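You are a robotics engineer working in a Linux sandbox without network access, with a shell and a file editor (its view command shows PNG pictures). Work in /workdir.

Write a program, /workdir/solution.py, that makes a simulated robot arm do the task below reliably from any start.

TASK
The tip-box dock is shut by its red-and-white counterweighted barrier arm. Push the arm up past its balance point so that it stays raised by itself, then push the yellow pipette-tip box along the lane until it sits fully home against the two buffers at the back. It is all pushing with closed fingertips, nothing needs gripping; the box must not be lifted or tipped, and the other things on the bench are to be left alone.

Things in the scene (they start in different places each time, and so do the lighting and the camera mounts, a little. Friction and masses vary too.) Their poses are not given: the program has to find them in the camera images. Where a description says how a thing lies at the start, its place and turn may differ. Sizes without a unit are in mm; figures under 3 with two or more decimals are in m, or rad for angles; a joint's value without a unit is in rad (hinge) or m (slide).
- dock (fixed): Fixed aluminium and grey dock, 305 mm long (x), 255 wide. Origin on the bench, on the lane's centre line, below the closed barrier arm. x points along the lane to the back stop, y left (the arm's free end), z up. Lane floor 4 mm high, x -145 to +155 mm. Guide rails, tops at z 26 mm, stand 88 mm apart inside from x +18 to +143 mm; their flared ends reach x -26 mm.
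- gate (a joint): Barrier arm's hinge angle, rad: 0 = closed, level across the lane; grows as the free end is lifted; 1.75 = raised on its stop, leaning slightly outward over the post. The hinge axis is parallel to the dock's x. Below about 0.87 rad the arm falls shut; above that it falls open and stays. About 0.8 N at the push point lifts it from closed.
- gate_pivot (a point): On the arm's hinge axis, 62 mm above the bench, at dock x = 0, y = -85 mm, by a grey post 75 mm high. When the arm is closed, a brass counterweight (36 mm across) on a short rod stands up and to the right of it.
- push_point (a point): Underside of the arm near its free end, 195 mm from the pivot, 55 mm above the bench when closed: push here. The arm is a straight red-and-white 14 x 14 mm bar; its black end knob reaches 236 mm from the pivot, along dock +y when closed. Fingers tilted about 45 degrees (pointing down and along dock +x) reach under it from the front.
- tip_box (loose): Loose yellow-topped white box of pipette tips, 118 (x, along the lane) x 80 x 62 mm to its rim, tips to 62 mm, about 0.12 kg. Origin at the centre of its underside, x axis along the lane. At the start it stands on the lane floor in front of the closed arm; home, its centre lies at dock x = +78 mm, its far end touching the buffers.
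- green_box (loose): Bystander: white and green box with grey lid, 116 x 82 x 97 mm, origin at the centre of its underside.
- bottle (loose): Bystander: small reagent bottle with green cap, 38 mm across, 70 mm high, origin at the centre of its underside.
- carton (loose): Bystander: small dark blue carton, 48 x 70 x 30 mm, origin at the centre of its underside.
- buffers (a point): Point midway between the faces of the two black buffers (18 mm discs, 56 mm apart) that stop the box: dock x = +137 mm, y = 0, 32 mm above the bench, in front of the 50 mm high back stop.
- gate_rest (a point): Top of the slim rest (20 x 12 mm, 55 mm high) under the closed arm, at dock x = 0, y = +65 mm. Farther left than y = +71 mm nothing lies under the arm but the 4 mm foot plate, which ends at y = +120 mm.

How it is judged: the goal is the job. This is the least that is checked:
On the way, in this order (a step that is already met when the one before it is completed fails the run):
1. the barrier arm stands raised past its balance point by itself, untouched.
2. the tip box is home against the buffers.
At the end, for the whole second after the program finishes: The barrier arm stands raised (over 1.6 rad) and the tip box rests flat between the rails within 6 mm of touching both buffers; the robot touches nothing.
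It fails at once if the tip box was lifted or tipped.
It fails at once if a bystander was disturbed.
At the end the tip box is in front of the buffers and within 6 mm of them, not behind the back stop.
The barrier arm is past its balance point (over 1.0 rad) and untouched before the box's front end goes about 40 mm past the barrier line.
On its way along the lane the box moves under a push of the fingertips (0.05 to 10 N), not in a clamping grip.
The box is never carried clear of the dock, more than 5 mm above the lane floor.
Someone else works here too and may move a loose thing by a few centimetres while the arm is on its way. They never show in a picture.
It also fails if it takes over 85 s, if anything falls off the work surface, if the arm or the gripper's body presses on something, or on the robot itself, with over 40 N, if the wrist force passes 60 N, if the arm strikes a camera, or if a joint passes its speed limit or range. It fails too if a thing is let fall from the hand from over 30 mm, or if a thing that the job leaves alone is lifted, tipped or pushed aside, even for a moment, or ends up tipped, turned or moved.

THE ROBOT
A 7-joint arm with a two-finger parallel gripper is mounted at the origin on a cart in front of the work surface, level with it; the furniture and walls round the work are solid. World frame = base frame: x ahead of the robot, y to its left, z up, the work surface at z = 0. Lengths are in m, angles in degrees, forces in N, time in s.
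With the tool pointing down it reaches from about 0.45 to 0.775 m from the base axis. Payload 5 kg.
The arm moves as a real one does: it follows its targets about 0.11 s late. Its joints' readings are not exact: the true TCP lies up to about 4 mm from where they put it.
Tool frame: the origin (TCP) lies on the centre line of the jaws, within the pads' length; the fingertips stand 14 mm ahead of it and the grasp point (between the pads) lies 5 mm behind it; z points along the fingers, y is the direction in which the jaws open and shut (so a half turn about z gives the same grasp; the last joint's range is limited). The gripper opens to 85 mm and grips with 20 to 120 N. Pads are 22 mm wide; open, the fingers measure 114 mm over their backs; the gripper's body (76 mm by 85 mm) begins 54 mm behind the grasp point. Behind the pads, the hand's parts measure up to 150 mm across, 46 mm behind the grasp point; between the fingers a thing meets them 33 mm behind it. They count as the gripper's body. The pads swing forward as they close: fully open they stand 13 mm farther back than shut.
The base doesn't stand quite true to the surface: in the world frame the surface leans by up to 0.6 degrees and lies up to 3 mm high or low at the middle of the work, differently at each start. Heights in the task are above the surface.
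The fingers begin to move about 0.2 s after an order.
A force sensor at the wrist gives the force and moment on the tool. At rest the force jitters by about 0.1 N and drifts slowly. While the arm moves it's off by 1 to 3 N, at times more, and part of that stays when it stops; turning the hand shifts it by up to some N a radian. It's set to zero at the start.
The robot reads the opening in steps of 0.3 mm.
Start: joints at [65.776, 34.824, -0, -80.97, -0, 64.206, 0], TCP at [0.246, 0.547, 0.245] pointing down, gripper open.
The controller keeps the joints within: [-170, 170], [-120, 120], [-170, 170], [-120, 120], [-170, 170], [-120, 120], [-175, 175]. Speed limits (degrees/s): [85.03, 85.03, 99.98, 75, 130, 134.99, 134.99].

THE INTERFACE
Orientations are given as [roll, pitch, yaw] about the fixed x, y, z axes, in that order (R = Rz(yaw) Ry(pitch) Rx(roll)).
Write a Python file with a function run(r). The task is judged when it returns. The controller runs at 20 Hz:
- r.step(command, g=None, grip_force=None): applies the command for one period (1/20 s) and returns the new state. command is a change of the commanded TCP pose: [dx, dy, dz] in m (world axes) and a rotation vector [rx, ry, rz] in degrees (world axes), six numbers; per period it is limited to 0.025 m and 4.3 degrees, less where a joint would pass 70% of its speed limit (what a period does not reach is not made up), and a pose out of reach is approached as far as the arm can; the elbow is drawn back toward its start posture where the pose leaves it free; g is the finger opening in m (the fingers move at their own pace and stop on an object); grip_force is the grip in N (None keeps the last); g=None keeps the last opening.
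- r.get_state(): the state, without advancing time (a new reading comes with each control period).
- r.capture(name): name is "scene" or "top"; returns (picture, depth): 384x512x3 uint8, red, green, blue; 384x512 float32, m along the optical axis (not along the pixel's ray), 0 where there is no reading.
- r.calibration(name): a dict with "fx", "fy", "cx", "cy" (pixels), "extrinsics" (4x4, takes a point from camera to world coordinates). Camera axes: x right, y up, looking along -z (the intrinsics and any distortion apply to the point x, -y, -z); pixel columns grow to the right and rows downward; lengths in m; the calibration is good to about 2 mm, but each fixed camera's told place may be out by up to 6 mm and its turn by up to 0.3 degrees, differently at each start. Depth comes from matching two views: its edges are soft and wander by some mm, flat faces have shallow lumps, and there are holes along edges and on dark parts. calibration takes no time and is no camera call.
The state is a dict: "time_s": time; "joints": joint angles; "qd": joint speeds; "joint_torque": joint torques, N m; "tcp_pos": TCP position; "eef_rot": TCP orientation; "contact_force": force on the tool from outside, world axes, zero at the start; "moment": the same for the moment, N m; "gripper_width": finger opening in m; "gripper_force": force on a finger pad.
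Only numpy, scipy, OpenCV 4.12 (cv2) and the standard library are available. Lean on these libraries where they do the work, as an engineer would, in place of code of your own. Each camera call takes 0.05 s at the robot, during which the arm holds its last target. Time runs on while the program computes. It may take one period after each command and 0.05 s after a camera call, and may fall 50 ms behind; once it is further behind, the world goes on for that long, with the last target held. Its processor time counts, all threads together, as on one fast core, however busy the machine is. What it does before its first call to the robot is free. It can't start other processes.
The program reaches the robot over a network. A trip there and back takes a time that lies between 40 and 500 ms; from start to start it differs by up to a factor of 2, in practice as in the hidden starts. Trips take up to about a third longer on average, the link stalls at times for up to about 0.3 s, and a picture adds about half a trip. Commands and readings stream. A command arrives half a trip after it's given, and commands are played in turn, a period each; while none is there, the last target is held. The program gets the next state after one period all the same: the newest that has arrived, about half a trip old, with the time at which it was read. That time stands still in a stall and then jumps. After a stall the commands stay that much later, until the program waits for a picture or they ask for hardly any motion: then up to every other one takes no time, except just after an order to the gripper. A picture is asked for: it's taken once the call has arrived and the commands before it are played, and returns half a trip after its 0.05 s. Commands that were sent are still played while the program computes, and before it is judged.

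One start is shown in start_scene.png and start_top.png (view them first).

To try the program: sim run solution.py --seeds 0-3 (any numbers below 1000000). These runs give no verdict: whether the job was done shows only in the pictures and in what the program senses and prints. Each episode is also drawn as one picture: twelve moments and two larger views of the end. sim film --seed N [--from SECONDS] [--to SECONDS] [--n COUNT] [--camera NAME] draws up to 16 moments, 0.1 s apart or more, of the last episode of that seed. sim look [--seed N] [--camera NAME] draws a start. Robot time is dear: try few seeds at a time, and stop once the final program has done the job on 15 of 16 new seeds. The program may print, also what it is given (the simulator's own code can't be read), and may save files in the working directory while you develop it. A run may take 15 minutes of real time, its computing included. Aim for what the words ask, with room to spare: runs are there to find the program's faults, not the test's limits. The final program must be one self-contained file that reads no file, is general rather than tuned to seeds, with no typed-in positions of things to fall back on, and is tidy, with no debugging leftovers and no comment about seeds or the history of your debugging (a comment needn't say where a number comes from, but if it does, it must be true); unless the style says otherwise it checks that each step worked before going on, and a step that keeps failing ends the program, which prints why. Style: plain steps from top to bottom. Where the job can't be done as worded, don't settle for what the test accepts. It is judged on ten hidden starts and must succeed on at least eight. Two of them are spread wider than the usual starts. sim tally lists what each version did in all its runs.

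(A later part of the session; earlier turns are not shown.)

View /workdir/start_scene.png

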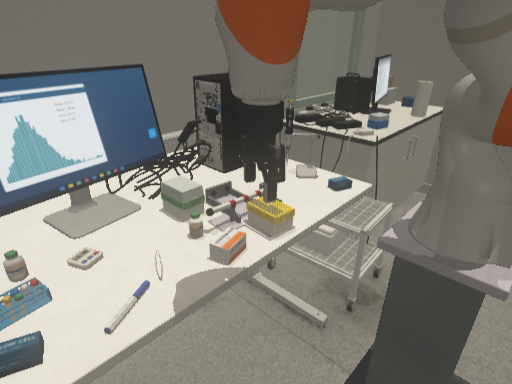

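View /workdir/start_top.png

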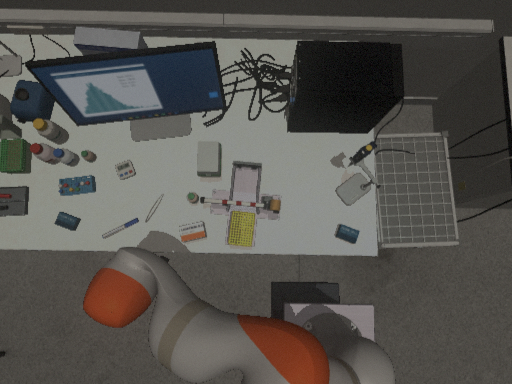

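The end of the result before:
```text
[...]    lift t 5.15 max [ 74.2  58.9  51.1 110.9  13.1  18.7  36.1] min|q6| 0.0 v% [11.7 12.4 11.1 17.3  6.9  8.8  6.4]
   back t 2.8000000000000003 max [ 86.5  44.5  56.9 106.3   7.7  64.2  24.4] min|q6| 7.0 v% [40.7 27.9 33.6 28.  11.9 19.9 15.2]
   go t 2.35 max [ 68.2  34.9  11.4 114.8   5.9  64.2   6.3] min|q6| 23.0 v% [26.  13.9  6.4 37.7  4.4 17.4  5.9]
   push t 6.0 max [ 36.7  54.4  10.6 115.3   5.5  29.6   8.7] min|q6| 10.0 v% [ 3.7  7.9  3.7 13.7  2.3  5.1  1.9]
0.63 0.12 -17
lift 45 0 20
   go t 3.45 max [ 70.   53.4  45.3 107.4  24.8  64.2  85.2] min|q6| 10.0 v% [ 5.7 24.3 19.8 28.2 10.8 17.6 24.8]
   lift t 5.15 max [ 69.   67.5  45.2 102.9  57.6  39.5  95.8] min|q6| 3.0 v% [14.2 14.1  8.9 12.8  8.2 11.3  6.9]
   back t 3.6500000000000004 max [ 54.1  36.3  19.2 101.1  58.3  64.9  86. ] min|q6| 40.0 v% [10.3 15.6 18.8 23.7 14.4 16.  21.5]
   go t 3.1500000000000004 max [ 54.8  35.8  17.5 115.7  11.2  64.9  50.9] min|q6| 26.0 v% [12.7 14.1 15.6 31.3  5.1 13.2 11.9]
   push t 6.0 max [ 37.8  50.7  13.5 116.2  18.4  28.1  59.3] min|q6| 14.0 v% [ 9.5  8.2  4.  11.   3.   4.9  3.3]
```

```bash
cd /workdir; cat solution.py harness.py > dev.py; sim run dev.py --seeds 2-3; ls pics
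```

```text
seed 2: ran (53.05 s, 0.07 s of it while the program computed)
  peaks (forces smoothed over 0.04 s; joint_speed as a share of its limit): {'wrist_N': 10.12, 'joint_speed': 0.27}
  printed:
    [0.5425 0.2488 0.    ] -9.756899185324809 [-0.0788  0.0028 -0.0599]
    lift 45 0 20
    hover 5.0 [-0.0798  0.0028 -0.0599]
    low 7.6 [-0.0798  0.0027 -0.0644]
    hooked 11.2 [-0.0798  0.0028 -0.0599]
    unsettled [ 0. -0.  0.] 0.0001273046413985978
    lifted 17.2 [-0.0795 -0.0028 -0.0596]
    unsettled [0.0001 0.     0.    ] 0.00016513297918755305
    back 23.2 [-0.0788  0.0028 -0.0599]
    over 27.2 [-0.0788  0.0028 -0.0599]
    behind 30.0 [-0.0796  0.0027 -0.0644]
    near 35.4 None
    stop 0.001900000000000044
    unsettled [ 0. -0. -0.] 0.0001322547333713092
    end 51.0 [ 0.0795 -0.0016 -0.0276]
    log 0
seed 3: ran (55.71 s)
  peaks (forces smoothed over 0.04 s; joint_speed as a share of its limit): {'wrist_N': 11.8, 'joint_speed': 0.33}
  printed:
    [0.5254 0.1915 0.    ] 0.33268833988810825 [-0.0858 -0.0006 -0.03  ]
    lift 45 10 35
    hover 3.6 [-0.0858 -0.0006 -0.03  ]
    low 6.4 [-0.0858 -0.0006 -0.03  ]
    unsettled [-0. -0. -0.] 5.46554070017705e-05
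    hooked 10.7 [-0.0858 -0.0006 -0.03  ]
    lifted 15.6 [-0.0875 -0.0026 -0.03  ]
    unsettled [ 0.  0. -0.] 0.0001180675863061197
    back 21.4 [-0.0858 -0.0006 -0.03  ]
    over 25.2 None
    behind 28.1 None
    unsettled [ 0. -0.  0.] 7.527269680189007e-05
    near 35.5 [0.0593 0.0014 0.0375]
    stop 0.006800000000000056
    unsettled [ 0. -0. -0.] 0.0001133074412389142
    end 53.6 [ 0.0809  0.0022 -0.02  ]
    log 1
seed 2 drawn, picture: /workdir/pics/film_8_2.png
seed 3 drawn, picture: /workdir/pics/film_8_3.png
2 run
film_8_2.png
film_8_3.png
look_1.png
```

View /workdir/pics/film_8_2.png

```bash
cd /workdir; cat > show.py <<'E'
import pickle,sys,cv2,numpy as np
L=pickle.load(open(f'data/r{sys.argv[1]}.pkl','rb'))
T=[]
for n,(im,d),c,s,i in L['im']:
    a=im[135:285,170:330] if n=='top' else im[110:260,185:345]
    a=cv2.resize(a[...,::-1],None,fx=2.5,fy=2.5,interpolation=cv2.INTER_CUBIC);cv2.putText(a,'%d %.1f'%(len(T),s['time_s']),(5,20),0,.7,(0,0,255),2);T.append(a)
while len(T)%5:T.append(T[0]*0)
cv2.imwrite(f'v{sys.argv[2]}.png',np.vstack([np.hstack(T[i:i+5]) for i in range(0,len(T),5)]))
E
python3 show.py 0 0; python3 show.py 1 1
python3 - <<'E'
import pickle,numpy as np
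np.set_printoptions(precision=2,suppress=True,linewidth=170)
for k in (0,1):
    L=pickle.load(open(f'/workdir/data/r{k}.pkl','rb'));S=L['s'];I=[x[4] for x in L['im']];print(I)
    for i,(c,s) in enumerate(S):
        if i%(12 if i<I[-3] else 5)==0 and i<I[-3]+260: print(i,'%.2f'%s['time_s'],s['tcp_pos']*1e3,s['contact_force'],s['joints'].round(),'%.2f'%abs(s['qd']).max(),'%.4f'%s['gripper_width'])
E
```

View /workdir/v0.png

View /workdir/v1.png

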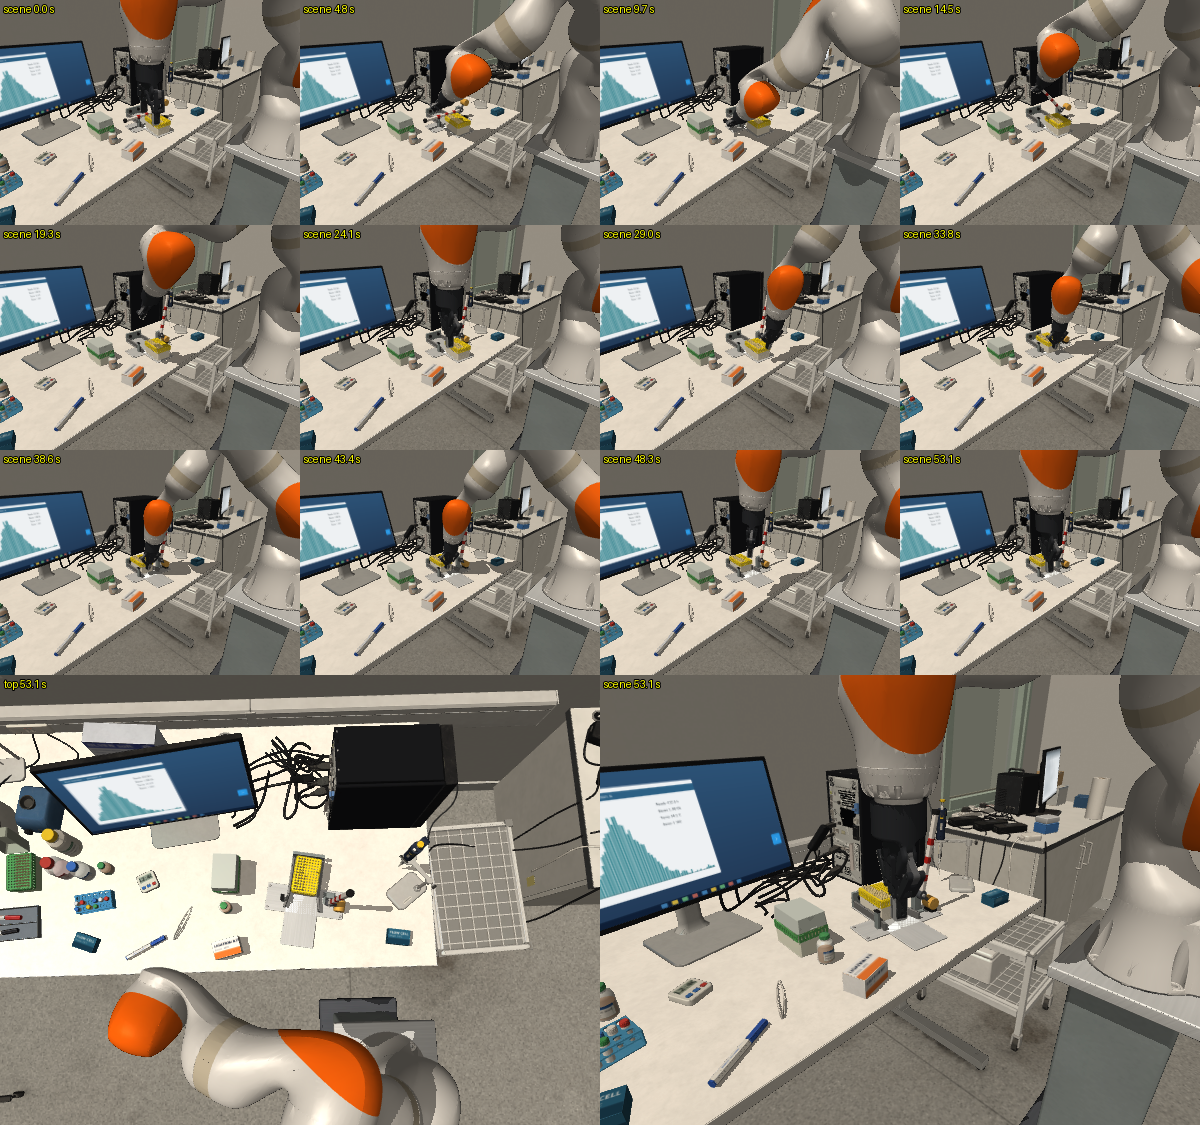

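```text
[0, 95, 95, 135, 135, 198, 198, 307, 307, 416, 416, 484, 484, 529, 529, 627, 627, 931, 931]
0 0.29 [246.18 547.13 245.28] [0.05 0.07 0.07] [ 66.  35.  -0. -81.   0.  64.  -0.] 0.03 0.0855
12 0.89 [267.04 531.99 236.57] [ 0.61 -0.82  0.76] [ 66.  33.  -3. -86.  -1.  58.   5.] 23.52 0.0402
24 1.50 [320.37 493.33 213.91] [ 0.31 -0.78 -0.61] [ 69.  31. -10. -95.  -6.  45.  20.] 28.33 0.0000
36 2.09 [372.3  456.34 191.45] [ 0.03 -0.22 -0.  ] [  75.   32.  -20. -102.  -13.   33.   39.] 33.57 0.0000
48 2.70 [425.91 418.91 167.97] [-1.03 -0.61 -0.16] [  83.   38.  -34. -106.  -17.   23.   59.] 31.22 0.0000
60 3.29 [478.33 383.23 145.07] [-0.37 -1.04 -0.62] [  88.   49.  -46. -105.  -15.   17.   76.] 23.93 0.0000
72 3.89 [502.17 367.33 134.89] [-0.89 -0.26 -0.03] [  89.   55.  -49. -104.  -14.   16.   84.] 2.22 0.0000
84 4.50 [502.17 367.31 134.89] [-0.91 -0.22  0.04] [  88.   55.  -49. -104.  -15.   16.   85.] 1.92 0.0000
96 5.71 [502.19 367.34 134.92] [-0.84 -0.36  0.11] [  88.   55.  -48. -104.  -16.   16.   86.] 0.03 0.0000
108 6.32 [504.49 366.98 111.66] [-0.98 -0.31  0.07] [  87.   58.  -48. -104.  -16.   14.   88.] 10.05 0.0000
120 6.90 [508.86 366.21  67.43] [-0.99 -0.44  0.44] [  86.   64.  -47. -102.  -15.   11.   90.] 10.36 0.0000
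132 7.52 [512.05 365.59  34.98] [-0.85 -0.24 -0.17] [  86.   68.  -46. -101.  -13.    9.   92.] 0.59 0.0000
144 8.60 [514.92 365.21  34.88] [-0.81 -0.4  -0.41] [  85.   68.  -46. -101.  -13.    9.   91.] 3.06 0.0000
156 9.21 [532.11 362.19  34.9 ] [-0.6  -0.4  -0.63] [ 83.  68. -46. -99. -14.   8.  90.] 4.05 0.0000
168 9.79 [548.13 359.41  34.9 ] [-0.57 -0.63 -0.04] [ 81.  68. -45. -98. -14.   8.  89.] 2.18 0.0000
180 10.38 [549.58 359.23  34.9 ] [-0.95 -0.18 -0.07] [ 81.  68. -45. -97. -13.   8.  88.] 0.63 0.0000
192 11.00 [549.61 359.2   34.91] [-0.91 -0.3  -0.16] [ 81.  68. -45. -97. -13.   8.  88.] 0.54 0.0000
204 12.13 [549.55 359.16  35.94] [-0.68 -0.3  -1.19] [ 81.  68. -45. -97. -13.   8.  88.] 2.75 0.0000
216 12.72 [549.93 361.2   75.71] [-1.17 -1.27 -0.44] [ 81.  63. -45. -97. -15.  14.  84.] 12.27 0.0000
228 13.32 [548.82 355.05 122.33] [-0.93 -0.04 -0.87] [ 80.  58. -45. -97. -18.  21.  81.] 11.08 0.0000
240 13.89 [546.14 339.09 164.22] [-1.39 -0.06 -0.2 ] [ 80.  52. -45. -97. -22.  27.  78.] 8.89 0.0000
252 14.53 [541.37 311.22 204.62] [-1.61 -0.33 -0.45] [ 80.  47. -45. -99. -26.  32.  75.] 8.29 0.0000
264 15.12 [535.31 276.11 234.49] [-0.9   0.01  0.75] [  80.   42.  -46. -102.  -31.   35.   73.] 7.59 0.0000
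276 15.72 [533.41 265.07 241.94] [-0.88 -0.18  0.27] [  80.   40.  -45. -103.  -34.   36.   73.] 2.72 0.0000
288 16.33 [533.41 265.01 241.95] [-0.84 -0.06  0.29] [  79.   40.  -44. -103.  -35.   36.   75.] 2.49 0.0000
300 16.79 [533.44 265.05 241.96] [-0.71 -0.15  0.21] [  78.   40.  -43. -103.  -36.   37.   75.] 2.32 0.0000
312 18.08 [533.04 265.83 241.96] [-0.44 -0.79  0.26] [  77.   39.  -41. -103.  -38.   37.   77.] 2.53 0.0000
324 18.68 [493.24 339.64 242.02] [-0.18  0.09  0.53] [ 80.  39. -35. -98. -35.  45.  76.] 22.04 0.0000
336 19.27 [445.09 378.74 243.33] [ 1.02 -1.8  -0.34] [ 78.  33. -27. -99. -33.  46.  63.] 13.42 0.0000
348 19.88 [390.07 424.2  244.32] [-1.72  0.19  0.47] [ 73.  29. -16. -98. -26.  48.  46.] 30.74 0.0000
360 20.47 [335.35 470.3  245.08] [-0.57  0.29  0.75] [ 68.  29.  -7. -93. -17.  52.  28.] 29.66 0.0000
372 21.08 [277.83 519.71 245.36] [0.37 0.24 0.42] [ 64.  32.   2. -86.  -8.  59.  11.] 25.41 0.0000
384 21.68 [246.23 547.12 245.28] [-0.06 -0.1   0.21] [ 63.  35.   5. -81.  -3.  64.   2.] 1.73 0.0000
396 22.28 [246.19 547.17 245.33] [-0.   -0.13  0.15] [ 63.  35.   4. -81.  -2.  64.   2.] 1.46 0.0000
408 22.88 [246.21 547.14 245.34] [ 0.12 -0.16  0.06] [ 64.  35.   3. -81.  -2.  64.   1.] 1.21 0.0000
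420 24.11 [246.25 547.   245.28] [0.12 0.27 0.34] [ 64.  35.   2. -81.  -1.  64.   1.] 1.27 0.0000
432 24.72 [267.6  502.76 227.45] [-0.31 -0.95 -0.92] [ 64.  31.  -2. -90.  -1.  57.  10.] 20.74 0.0000
444 25.31 [293.89 448.24 205.52] [-0.76  1.41  0.07] [ 64.  28.  -7. -99.  -1.  49.  21.] 8.32 0.0000
456 25.91 [321.56 391.26 182.33] [-0.23 -0.91 -0.59] [  64.   26.  -12. -107.   -2.   41.   34.] 21.89 0.0000
468 26.37 [344.06 345.09 163.48] [-0.47 -0.17 -0.79] [  64.   26.  -16. -112.   -3.   35.   44.] 20.01 0.0000
480 27.12 [373.73 284.47 138.67] [-0.85 -0.52 -0.4 ] [  63.   28.  -23. -117.   -3.   28.   56.] 2.68 0.0000
492 28.18 [373.99 284.24 135.38] [-0.95 -0.51  0.66] [  63.   28.  -22. -117.   -3.   27.   56.] 5.17 0.0000
504 28.80 [373.94 284.21 101.31] [-0.41 -0.32  0.17] [  61.   33.  -20. -118.   -3.   23.   57.] 8.02 0.0000
516 29.40 [373.93 284.22  65.68] [-0.48 -0.54  0.23] [  59.   37.  -18. -118.   -3.   18.   58.] 8.10 0.0000
528 29.99 [373.91 284.21  43.6 ] [-0.85 -0.56 -0.  ] [  59.   40.  -17. -117.   -3.   15.   59.] 0.21 0.0000
540 31.09 [374.89 284.04  43.56] [-1.27 -0.47  0.08] [  59.   40.  -17. -117.   -3.   15.   59.] 1.84 0.0000
552 31.66 [394.86 280.47  43.51] [-1.03 -0.49  0.4 ] [  56.   41.  -17. -116.   -4.   16.   58.] 5.92 0.0000
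564 32.28 [419.21 274.74  43.56] [-0.83 -0.18  0.13] [  52.   42.  -15. -113.   -5.   17.   56.] 6.20 0.0000
576 32.88 [442.52 269.19  43.52] [-1.62 -0.21 -0.23] [  49.   43.  -14. -111.   -6.   18.   54.] 5.84 0.0000
588 33.48 [465.84 263.67  43.53] [-0.94 -0.24  0.65] [  45.   44.  -13. -108.   -6.   19.   52.] 5.37 0.0000
600 34.08 [488.9  258.27  43.52] [-0.72 -0.2   0.84] [  42.   45.  -12. -105.   -7.   20.   50.] 5.09 0.0000
612 34.68 [512.8  253.9   43.52] [-1.19 -0.44 -0.07] [  39.   46.  -11. -102.   -7.   22.   48.] 5.45 0.0000
624 35.27 [531.77 250.56  43.52] [-0.73 -0.52  0.41] [ 37.  47. -10. -99.  -7.  23.  47.] 0.94 0.0000
630 36.04 [532.1  250.57  43.52] [-0.97 -0.23  0.23] [ 37.  47. -10. -99.  -7.  23.  47.] 0.08 0.0000
635 36.30 [532.43 250.54  43.52] [-1.14 -0.3   0.19] [ 37.  47. -10. -99.  -7.  23.  47.] 0.26 0.0000
640 36.53 [532.9  250.47  43.54] [-1.04 -0.35  0.33] [ 37.  47. -10. -99.  -7.  23.  47.] 0.28 0.0000
645 36.78 [533.34 250.39  43.52] [-1.11 -0.26  0.19] [ 37.  47. -10. -99.  -7.  23.  47.] 0.29 0.0000
650 37.04 [533.88 250.26  43.53] [-1.06 -0.22  0.34] [ 37.  47.  -9. -99.  -7.  23.  47.] 0.28 0.0000
655 37.30 [534.33 250.21  43.54] [-1.06 -0.38  0.3 ] [ 37.  47.  -9. -99.  -7.  23.  47.] 0.29 0.0000
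660 37.54 [534.85 250.08  43.53] [-1.23 -0.22  0.3 ] [ 37.  47.  -9. -99.  -7.  23.  47.] 0.24 0.0000
665 37.59 [534.93 250.05  43.5 ] [-1.06 -0.34  0.35] [ 37.  47.  -9. -99.  -7.  23.  47.] 0.25 0.0000
670 38.04 [535.72 249.98  43.52] [-1.1  -0.37  0.49] [ 36.  47.  -9. -99.  -7.  23.  47.] 0.43 0.0000
675 38.26 [536.28 249.83  43.54] [-1.1  -0.43  0.23] [ 36.  47.  -9. -99.  -7.  23.  47.] 0.30 0.0000
680 38.55 [536.85 249.75  43.54] [-1.09 -0.27  0.21] [ 36.  47.  -9. -99.  -7.  23.  47.] 0.32 0.0000
685 38.79 [537.31 249.7   43.53] [-1.19 -0.27  0.34] [ 36.  47.  -9. -99.  -7.  23.  47.] 0.28 0.0000
690 39.04 [537.83 249.63  43.55] [-1.13 -0.3   0.24] [ 36.  47.  -9. -99.  -7.  23.  47.] 0.24 0.0000
695 39.30 [538.31 249.54  43.54] [-1.17 -0.31  0.24] [ 36.  47.  -9. -98.  -7.  23.  47.] 0.27 0.0000
700 39.54 [538.82 249.48  43.56] [-1.22 -0.23  0.23] [ 36.  47.  -9. -98.  -7.  23.  47.] 0.30 0.0000
705 39.79 [539.28 249.3   43.53] [-1.07 -0.26  0.33] [ 36.  47.  -9. -98.  -7.  23.  47.] 0.27 0.0000
710 40.05 [539.8  249.28  43.54] [-1.4  -0.42  0.4 ] [ 36.  47.  -9. -98.  -7.  24.  47.] 0.31 0.0000
715 40.28 [540.22 249.17  43.49] [-1.12 -0.34  0.15] [ 36.  47.  -9. -98.  -7.  24.  47.] 0.34 0.0000
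720 40.54 [540.79 249.16  43.56] [-1.16 -0.29  0.23] [ 36.  47.  -9. -98.  -7.  24.  47.] 0.29 0.0000
725 40.77 [541.17 249.03  43.53] [-1.12 -0.28  0.12] [ 36.  47.  -9. -98.  -7.  24.  47.] 0.34 0.0000
730 41.02 [541.71 248.9   43.55] [-1.13 -0.2   0.46] [ 36.  47.  -9. -98.  -7.  24.  47.] 0.23 0.0000
735 41.28 [542.26 248.82  43.56] [-1.17 -0.36  0.31] [ 36.  47.  -9. -98.  -7.  24.  46.] 0.27 0.0000
740 41.54 [542.71 248.77  43.54] [-0.99 -0.45  0.27] [ 36.  47.  -9. -98.  -7.  24.  46.] 0.32 0.0000
745 41.80 [543.22 248.69  43.53] [-1.25 -0.27  0.11] [ 36.  47.  -9. -98.  -7.  24.  46.] 0.25 0.0000
750 42.05 [543.72 248.59  43.53] [-1.24 -0.27  0.23] [ 36.  47.  -9. -98.  -7.  24.  46.] 0.26 0.0000
755 42.29 [544.21 248.52  43.52] [-1.24 -0.33  0.31] [ 36.  48.  -9. -98.  -7.  24.  46.] 0.27 0.0000
760 42.54 [544.64 248.45  43.5 ] [-1.17 -0.31  0.35] [ 36.  48.  -9. -98.  -7.  24.  46.] 0.33 0.0000
765 42.79 [545.2  248.3   43.54] [-1.21 -0.32  0.38] [ 35.  48.  -9. -97.  -7.  24.  46.] 0.24 0.0000
770 43.02 [545.69 248.25  43.55] [-1.17 -0.36  0.54] [ 35.  48.  -9. -97.  -7.  24.  46.] 0.23 0.0000
775 43.29 [546.14 248.2   43.54] [-1.32 -0.43  0.34] [ 35.  48.  -9. -97.  -7.  24.  46.] 0.31 0.0000
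780 43.54 [546.63 248.14  43.54] [-1.15 -0.3   0.37] [ 35.  48.  -9. -97.  -7.  24.  46.] 0.27 0.0000
785 43.77 [547.14 247.98  43.55] [-1.13 -0.19  0.42] [ 35.  48.  -9. -97.  -7.  24.  46.] 0.30 0.0000
790 44.05 [547.62 247.89  43.53] [-1.18 -0.33  0.33] [ 35.  48.  -9. -97.  -7.  24.  46.] 0.13 0.0000
795 44.28 [547.96 247.75  43.47] [-4.37 -0.21  2.28] [ 35.  48.  -9. -97.  -7.  24.  46.] 0.27 0.0000
800 44.52 [548.19 247.74  43.44] [-8.77 -0.32  5.44] [ 35.  48.  -9. -97.  -7.  24.  46.] 0.25 0.0000
805 44.79 [546.93 248.    43.49] [-0.32 -0.24 -0.04] [ 35.  48.  -9. -97.  -7.  24.  46.] 2.97 0.0000
810 45.04 [539.06 249.4   43.52] [-0.76 -0.54 -0.04] [ 36.  47.  -9. -98.  -7.  23.  47.] 5.18 0.0000
815 45.29 [531.02 250.75  43.53] [-1.08  0.3  -0.04] [  37.   47.   -9. -100.   -7.   23.   47.] 3.10 0.0000
820 45.49 [529.11 251.12  43.65] [-0.81 -0.28 -0.46] [  37.   47.  -10. -100.   -7.   23.   48.] 0.50 0.0000
825 45.79 [527.93 251.12  59.01] [-2.3  -0.17 -1.82] [  37.   45.  -10. -100.   -7.   24.   47.] 15.62 0.0000
830 46.04 [525.54 251.75 104.88] [-1.34 -0.54  0.56] [  37.   40.   -9. -100.   -8.   29.   47.] 21.86 0.0000
835 46.30 [522.6  252.3  155.87] [-0.76 -0.65 -0.6 ] [  37.   34.   -9. -100.   -8.   35.   46.] 23.17 0.0000
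840 46.53 [519.81 253.02 201.61] [-0.77 -1.38  0.55] [ 38.  30.  -9. -99.  -8.  40.  45.] 22.02 0.0000
845 46.77 [499.84 273.58 215.76] [-1.48 -0.61 -0.12] [ 39.  28.  -7. -99.  -8.  43.  43.] 13.62 0.0000
850 47.04 [471.68 303.67 219.07] [0.34 0.12 0.36] [  40.   27.   -4. -100.   -9.   44.   39.] 14.21 0.0000
855 47.30 [444.41 332.9  222.31] [-0.33  0.   -0.54] [ 42.  26.  -1. -99.  -9.  46.  35.] 14.59 0.0000
860 47.54 [418.97 360.23 225.31] [-0.94 -0.4   0.12] [ 43.  26.   1. -99.  -9.  48.  32.] 14.92 0.0000
865 47.78 [393.45 387.69 228.24] [-0.9   0.08  0.02] [ 45.  27.   3. -98.  -9.  50.  28.] 15.19 0.0000
870 48.05 [365.37 418.01 231.53] [ 0.32 -0.6   0.15] [ 47.  27.   5. -96.  -9.  52.  24.] 15.49 0.0000
875 48.28 [340.84 444.57 234.38] [-0.5  -0.87  0.31] [ 49.  28.   7. -94.  -9.  54.  20.] 15.77 0.0000
880 48.53 [314.54 473.08 237.47] [-0.19 -0.04 -0.29] [ 51.  30.   9. -91.  -8.  57.  16.] 16.08 0.0000
885 48.77 [289.05 500.72 240.37] [-0.27  0.28 -0.72] [ 54.  32.  10. -88.  -8.  59.  12.] 16.45 0.0000
[0, 66, 66, 108, 108, 181, 181, 262, 262, 365, 365, 424, 424, 468, 468, 602, 602, 948, 948]
0 0.31 [246.2  547.16 245.33] [0.04 0.06 0.03] [ 66.  35.  -0. -81.  -0.  64.  -0.] 0.07 0.0855
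12 0.89 [256.23 535.79 240.36] [-0.18  1.78 -0.22] [ 66.  33.  -1. -84.  -1.  61.   2.] 24.21 0.0517
24 1.51 [308.28 476.31 214.56] [-0.46 -0.66 -0.8 ] [ 70.  29. -10. -98.  -8.  45.  18.] 29.41 0.0000
36 2.09 [358.09 420.1  189.32] [-0.2  -0.43  0.53] [  77.   29.  -22. -108.  -18.   31.   38.] 37.88 0.0000
48 2.70 [410.2  362.18 162.45] [ 0.52 -0.12 -0.78] [  88.   37.  -40. -115.  -25.   18.   60.] 31.79 0.0000
60 3.31 [460.4  307.57 136.81] [ 0.71 -1.62 -0.33] [  94.   52.  -53. -117.  -20.    8.   75.] 16.84 0.0000
72 4.62 [464.96 302.89 134.55] [-0.32 -0.43  0.67] [  94.   54.  -54. -117.  -19.    7.   76.] 1.89 0.0000
84 5.23 [468.33 302.91 100.76] [-0.21 -1.4   0.89] [  93.   59.  -53. -116.  -16.    4.   77.] 10.25 0.0000
96 5.82 [472.77 302.96  56.39] [ 0.26 -0.67  0.07] [  92.   66.  -51. -114.  -14.    0.   79.] 11.71 0.0000
108 7.10 [474.89 302.91  34.75] [-0.09 -0.42  0.39] [  91.   69.  -50. -113.  -12.   -1.   79.] 0.05 0.0000
120 7.74 [478.35 302.98  34.76] [-0.24 -0.71  0.37] [  91.   69.  -50. -113.  -12.   -1.   79.] 3.75 0.0000
132 8.33 [495.48 303.08  34.72] [ 0.05 -0.6   0.24] [  88.   69.  -49. -111.  -12.   -1.   77.] 4.31 0.0000
144 8.94 [512.04 303.17  34.74] [ 0.25 -0.54  0.21] [  86.   69.  -49. -109.  -11.   -1.   75.] 1.91 0.0000
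156 9.54 [513.01 303.14  34.74] [-0.15 -0.47  0.08] [  86.   69.  -49. -109.  -10.   -1.   74.] 4.00 0.0000
168 10.12 [513.03 303.21  34.76] [-0.08 -0.47  0.23] [  86.   69.  -49. -109.   -9.   -1.   73.] 2.25 0.0000
180 10.72 [513.02 303.16  34.73] [-0.09 -0.59  0.12] [  86.   69.  -49. -109.   -8.   -1.   72.] 2.73 0.0000
192 12.12 [513.03 303.35  43.97] [ 0.11 -0.59  0.37] [  86.   67.  -49. -109.   -8.    0.   70.] 11.19 0.0000
204 12.72 [512.99 304.41  89.79] [-0.67 -0.41 -0.35] [  88.   63.  -51. -109.  -10.    8.   67.] 13.13 0.0000
216 13.32 [513.06 295.54 134.74] [-0.71 -1.03 -0.1 ] [  89.   58.  -54. -108.  -14.   15.   63.] 9.08 0.0000
228 13.88 [513.19 277.62 173.14] [-0.75 -1.33 -0.08] [  90.   54.  -56. -109.  -18.   20.   61.] 8.01 0.0000
240 14.53 [513.38 246.65 211.81] [-0.    0.28 -0.01] [  91.   50.  -59. -111.  -23.   24.   58.] 6.19 0.0000
252 14.93 [513.53 222.06 231.63] [-0.64 -0.65  0.48] [  92.   49.  -60. -112.  -27.   25.   57.] 6.86 0.0000
264 16.48 [513.59 208.2  240.75] [ 0.02 -0.3   0.38] [  92.   48.  -61. -113.  -29.   26.   57.] 0.03 0.0000
276 17.07 [481.77 255.56 240.72] [-0.26  0.94  0.38] [  97.   47.  -59. -111.  -28.   33.   60.] 23.92 0.0000
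288 17.65 [428.9  320.85 242.14] [ 0.28 -0.85 -0.01] [  96.   37.  -49. -108.  -28.   39.   50.] 24.13 0.0000
300 18.25 [372.66 389.09 243.86] [ 1.12  0.37 -0.09] [  88.   29.  -34. -103.  -21.   46.   34.] 28.79 0.0000
312 18.86 [316.35 458.78 245.01] [-0.32  0.35  0.21] [ 78.  29. -19. -95. -10.  53.  16.] 27.46 0.0000
324 19.43 [265.79 522.3  245.31] [-0.63 -0.69  0.29] [ 71.  32.  -9. -86.  -0.  61.   2.] 22.05 0.0000
336 20.07 [246.18 547.17 245.35] [ 0.07  0.19 -0.11] [ 69.  35.  -4. -81.   3.  64.  -2.] 1.56 0.0000
348 20.66 [246.18 547.17 245.35] [-0.01 -0.03 -0.14] [ 68.  35.  -3. -81.   2.  64.  -1.] 1.29 0.0000
360 21.26 [246.19 547.16 245.32] [ 0.04  0.08 -0.08] [ 68.  35.  -3. -81.   2.  64.  -1.] 1.02 0.0000
372 22.61 [246.39 546.42 245.11] [0.01 0.66 0.42] [ 67.  35.  -2. -81.   1.  64.  -1.] 3.19 0.0000
384 23.22 [269.21 467.53 221.49] [ 0.44 -0.35  0.59] [ 63.  30.  -5. -93.   4.  58.   6.] 21.82 0.0000
396 23.82 [297.02 370.61 192.4 ] [0.3  0.58 0.28] [  57.   26.   -8. -104.    7.   53.   12.] 16.53 0.0000
408 24.42 [324.86 273.62 163.37] [-0.57 -0.24  0.04] [  48.   25.  -12. -113.   10.   48.   14.] 15.55 0.0000
420 25.01 [347.51 194.15 139.68] [ 0.52 -1.11 -0.13] [  39.   26.  -15. -117.   13.   45.   15.] 6.65 0.0000
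432 26.35 [348.24 191.67 137.39] [ 0.29 -0.42  0.33] [  39.   26.  -14. -117.   13.   44.   15.] 3.17 0.0000
444 26.92 [348.2  191.65 109.65] [ 0.23 -0.43 -0.48] [  37.   30.  -12. -117.   13.   40.   15.] 8.12 0.0000
456 27.55 [348.23 191.68  72.24] [-0.06 -0.39 -1.08] [  34.   34.   -9. -117.   14.   35.   14.] 7.99 0.0000
468 28.87 [348.12 191.64  53.16] [ 0.09 -0.61 -0.11] [  33.   37.   -7. -117.   14.   33.   14.] 0.02 0.0000
480 29.45 [353.75 191.67  52.5 ] [ 0.33 -0.5   0.39] [  33.   37.   -7. -117.   13.   31.   15.] 7.28 0.0000
492 30.07 [376.39 191.73  49.99] [-0.23 -0.37  0.23] [  33.   37.   -8. -117.   11.   27.   17.] 6.53 0.0000
504 30.68 [398.04 191.6   47.61] [-0.01 -0.63  0.4 ] [  34.   38.   -8. -117.    9.   22.   18.] 9.31 0.0000
516 31.26 [419.85 191.48  44.9 ] [-0.6  -0.14  0.12] [  35.   38.  -10. -117.    8.   17.   20.] 7.70 0.0000
528 31.85 [442.15 191.27  43.63] [ 0.12 -0.57 -1.02] [  36.   39.  -11. -117.    6.   13.   22.] 9.57 0.0000
540 32.45 [465.35 191.23  43.5 ] [-0.26 -0.79 -0.  ] [  36.   40.  -12. -116.    4.   11.   23.] 5.84 0.0000
552 33.07 [489.83 191.32  43.54] [-0.22 -0.59  0.56] [  33.   42.  -11. -112.    3.   13.   23.] 6.07 0.0000
564 33.65 [512.22 191.4   43.52] [ 0.38 -0.13  0.38] [  31.   43.  -10. -108.    2.   15.   23.] 4.24 0.0000
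576 34.27 [514.87 191.43  43.53] [ 0.18 -0.62  0.12] [  31.   43.   -9. -108.    1.   15.   24.] 1.19 0.0000
588 34.88 [514.85 191.43  43.54] [ 0.   -0.56 -0.  ] [  31.   43.   -9. -108.    0.   15.   24.] 1.11 0.0000
600 35.48 [514.83 191.42  43.5 ] [ 0.03 -0.59  0.  ] [  30.   43.   -9. -108.   -0.   15.   25.] 0.81 0.0000
605 36.49 [514.78 191.39  43.49] [-0.   -0.6   0.01] [  30.   43.   -9. -108.   -1.   15.   25.] 0.03 0.0000
610 36.69 [514.89 191.43  43.53] [-0.31 -0.46 -0.08] [  30.   43.   -9. -108.   -1.   15.   25.] 0.68 0.0000
615 36.95 [515.37 191.4   43.52] [-0.11 -0.5  -0.05] [  30.   43.   -9. -108.   -1.   16.   25.] 0.66 0.0000
620 37.23 [515.86 191.46  43.53] [-0.12 -0.4  -0.05] [  30.   43.   -8. -108.   -1.   16.   25.] 0.25 0.0000
625 37.48 [516.22 191.45  43.5 ] [ 0.03 -0.52  0.1 ] [  30.   43.   -8. -108.   -1.   16.   25.] 0.71 0.0000
630 37.75 [516.76 191.46  43.54] [-0.06 -0.51  0.11] [  30.   43.   -8. -108.   -1.   16.   26.] 0.77 0.0000
635 38.00 [517.34 191.44  43.5 ] [-0.18 -0.5   0.18] [  30.   43.   -8. -108.   -2.   16.   26.] 0.72 0.0000
640 38.23 [517.92 191.49  43.53] [-0.15 -0.61  0.2 ] [  30.   43.   -8. -108.   -2.   16.   26.] 0.66 0.0000
645 38.50 [518.48 191.45  43.51] [-0.12 -0.62  0.21] [  30.   43.   -8. -107.   -2.   16.   26.] 0.39 0.0000
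650 38.74 [518.99 191.47  43.51] [-0.31 -0.63  0.12] [  30.   43.   -8. -107.   -2.   16.   26.] 0.61 0.0000
655 38.94 [519.37 191.49  43.49] [-0.4  -0.62  0.24] [  29.   43.   -8. -107.   -2.   16.   26.] 0.52 0.0000
660 39.25 [519.96 191.49  43.52] [-0.13 -0.47  0.41] [  29.   43.   -8. -107.   -2.   16.   26.] 0.44 0.0000
665 39.50 [520.44 191.46  43.51] [-0.14 -0.45  0.21] [  29.   43.   -8. -107.   -2.   16.   26.] 0.49 0.0000
670 39.70 [520.87 191.5   43.54] [-0.3  -0.47  0.45] [  29.   43.   -8. -107.   -3.   16.   26.] 0.43 0.0000
675 39.98 [521.42 191.49  43.53] [-0.12 -0.53  0.45] [  29.   43.   -8. -107.   -3.   16.   26.] 0.47 0.0000
680 40.24 [521.94 191.54  43.54] [-0.33 -0.45  0.47] [  29.   44.   -8. -107.   -3.   16.   26.] 0.30 0.0000
685 40.50 [522.5  191.5   43.55] [-0.27 -0.62  0.48] [  29.   44.   -8. -107.   -3.   16.   26.] 0.35 0.0000
690 40.75 [522.97 191.53  43.54] [-0.38 -0.66  0.48] [  29.   44.   -7. -107.   -3.   16.   27.] 0.46 0.0000
695 41.00 [523.43 191.52  43.52] [-0.26 -0.58  0.68] [  29.   44.   -7. -107.   -3.   16.   27.] 0.34 0.0000
700 41.21 [523.89 191.49  43.53] [-0.28 -0.59  0.58] [  29.   44.   -7. -107.   -3.   16.   27.] 0.31 0.0000
705 41.50 [524.48 191.51  43.51] [-0.25 -0.5   0.35] [  29.   44.   -7. -106.   -3.   16.   27.] 0.33 0.0000
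710 41.75 [525.01 191.5   43.52] [-0.29 -0.74  0.44] [  29.   44.   -7. -106.   -3.   16.   27.] 0.36 0.0000
715 42.00 [525.52 191.52  43.53] [-0.38 -0.61  0.56] [  29.   44.   -7. -106.   -3.   16.   27.] 0.44 0.0000
720 42.20 [525.99 191.51  43.56] [-0.3  -0.6   0.47] [  29.   44.   -7. -106.   -3.   17.   27.] 0.28 0.0000
725 42.48 [526.42 191.53  43.52] [-0.33 -0.66  0.25] [  29.   44.   -7. -106.   -3.   17.   27.] 0.31 0.0000
730 42.72 [526.92 191.49  43.49] [-0.41 -0.59  0.46] [  28.   44.   -7. -106.   -3.   17.   27.] 0.26 0.0000
735 43.00 [527.47 191.56  43.5 ] [-0.35 -0.56  0.19] [  28.   44.   -7. -106.   -3.   17.   27.] 0.31 0.0000
740 43.25 [527.97 191.52  43.5 ] [-0.23 -0.53  0.39] [  28.   44.   -7. -106.   -4.   17.   27.] 0.28 0.0000
745 43.49 [528.5  191.51  43.53] [-0.32 -0.64  0.56] [  28.   44.   -7. -106.   -4.   17.   27.] 0.28 0.0000
750 43.73 [528.97 191.52  43.54] [-0.38 -0.57  0.64] [  28.   44.   -7. -106.   -4.   17.   27.] 0.27 0.0000
755 44.00 [529.49 191.56  43.53] [-0.34 -0.6   0.51] [  28.   44.   -7. -106.   -4.   17.   27.] 0.32 0.0000
760 44.24 [530.01 191.48  43.54] [-0.44 -0.56  0.48] [  28.   44.   -7. -106.   -4.   17.   27.] 0.39 0.0000
765 44.50 [530.48 191.5   43.51] [-0.27 -0.5   0.35] [  28.   44.   -7. -105.   -4.   17.   27.] 0.35 0.0000
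770 44.75 [530.94 191.52  43.5 ] [-0.28 -0.57  0.41] [  28.   44.   -7. -105.   -4.   17.   27.] 0.31 0.0000
775 44.98 [531.41 191.54  43.48] [-0.37 -0.54  0.47] [  28.   44.   -7. -105.   -4.   17.   27.] 0.37 0.0000
780 45.25 [531.95 191.62  43.53] [-0.25 -0.59  0.38] [  28.   44.   -7. -105.   -4.   17.   27.] 0.36 0.0000
785 45.47 [532.42 191.55  43.54] [-0.41 -0.55  0.49] [  28.   44.   -7. -105.   -4.   17.   27.] 0.30 0.0000
790 45.72 [532.88 191.5   43.5 ] [-0.29 -0.63  0.42] [  28.   44.   -7. -105.   -4.   17.   27.] 0.36 0.0000
795 45.94 [533.39 191.58  43.54] [-0.39 -0.43  0.42] [  28.   44.   -7. -105.   -4.   17.   27.] 0.33 0.0000
800 46.24 [533.94 191.58  43.53] [-0.33 -0.47  0.45] [  28.   44.   -7. -105.   -4.   17.   27.] 0.31 0.0000
805 46.48 [534.39 191.53  43.5 ] [-0.19 -0.49  0.25] [  28.   44.   -7. -105.   -4.   17.   27.] 0.31 0.0000
810 46.75 [535.   191.55  43.55] [-0.38 -0.48  0.55] [  28.   44.   -7. -105.   -4.   17.   27.] 0.31 0.0000
815 47.00 [535.5  191.54  43.54] [-0.29 -0.45  0.47] [  28.   44.   -7. -105.   -4.   17.   27.] 0.27 0.0000
820 47.24 [535.77 191.59  43.47] [-4.64  0.08  3.31] [  28.   44.   -7. -105.   -4.   17.   27.] 0.37 -0.0000
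825 47.48 [536.   191.63  43.41] [-8.75  0.34  6.74] [  28.   44.   -7. -105.   -4.   18.   27.] 0.38 -0.0000
830 47.75 [534.65 191.58  43.53] [ 0.66 -0.7   0.16] [  28.   44.   -7. -105.   -4.   17.   27.] 3.47 0.0000
835 47.99 [526.86 191.56  43.55] [ 0.23 -0.61 -0.52] [  28.   44.   -7. -106.   -4.   17.   27.] 5.86 0.0000
840 48.24 [519.23 191.51  43.56] [ 0.12 -0.73  0.16] [  29.   43.   -7. -107.   -4.   16.   28.] 3.46 0.0000
845 48.48 [516.67 191.43  43.62] [ 0.39 -0.37 -0.09] [  29.   43.   -7. -108.   -4.   16.   28.] 0.55 0.0000
850 48.75 [515.33 191.38  62.44] [-0.05 -0.62 -1.17] [  29.   41.   -7. -108.   -4.   18.   28.] 20.47 0.0000
855 48.98 [513.13 191.46 105.26] [ 0.03 -1.35 -0.82] [  29.   35.   -7. -108.   -4.   23.   27.] 24.01 0.0000
860 49.25 [509.94 191.43 159.87] [ 0.04 -0.58  0.88] [  30.   29.   -7. -108.   -5.   29.   27.] 25.44 0.0000
```

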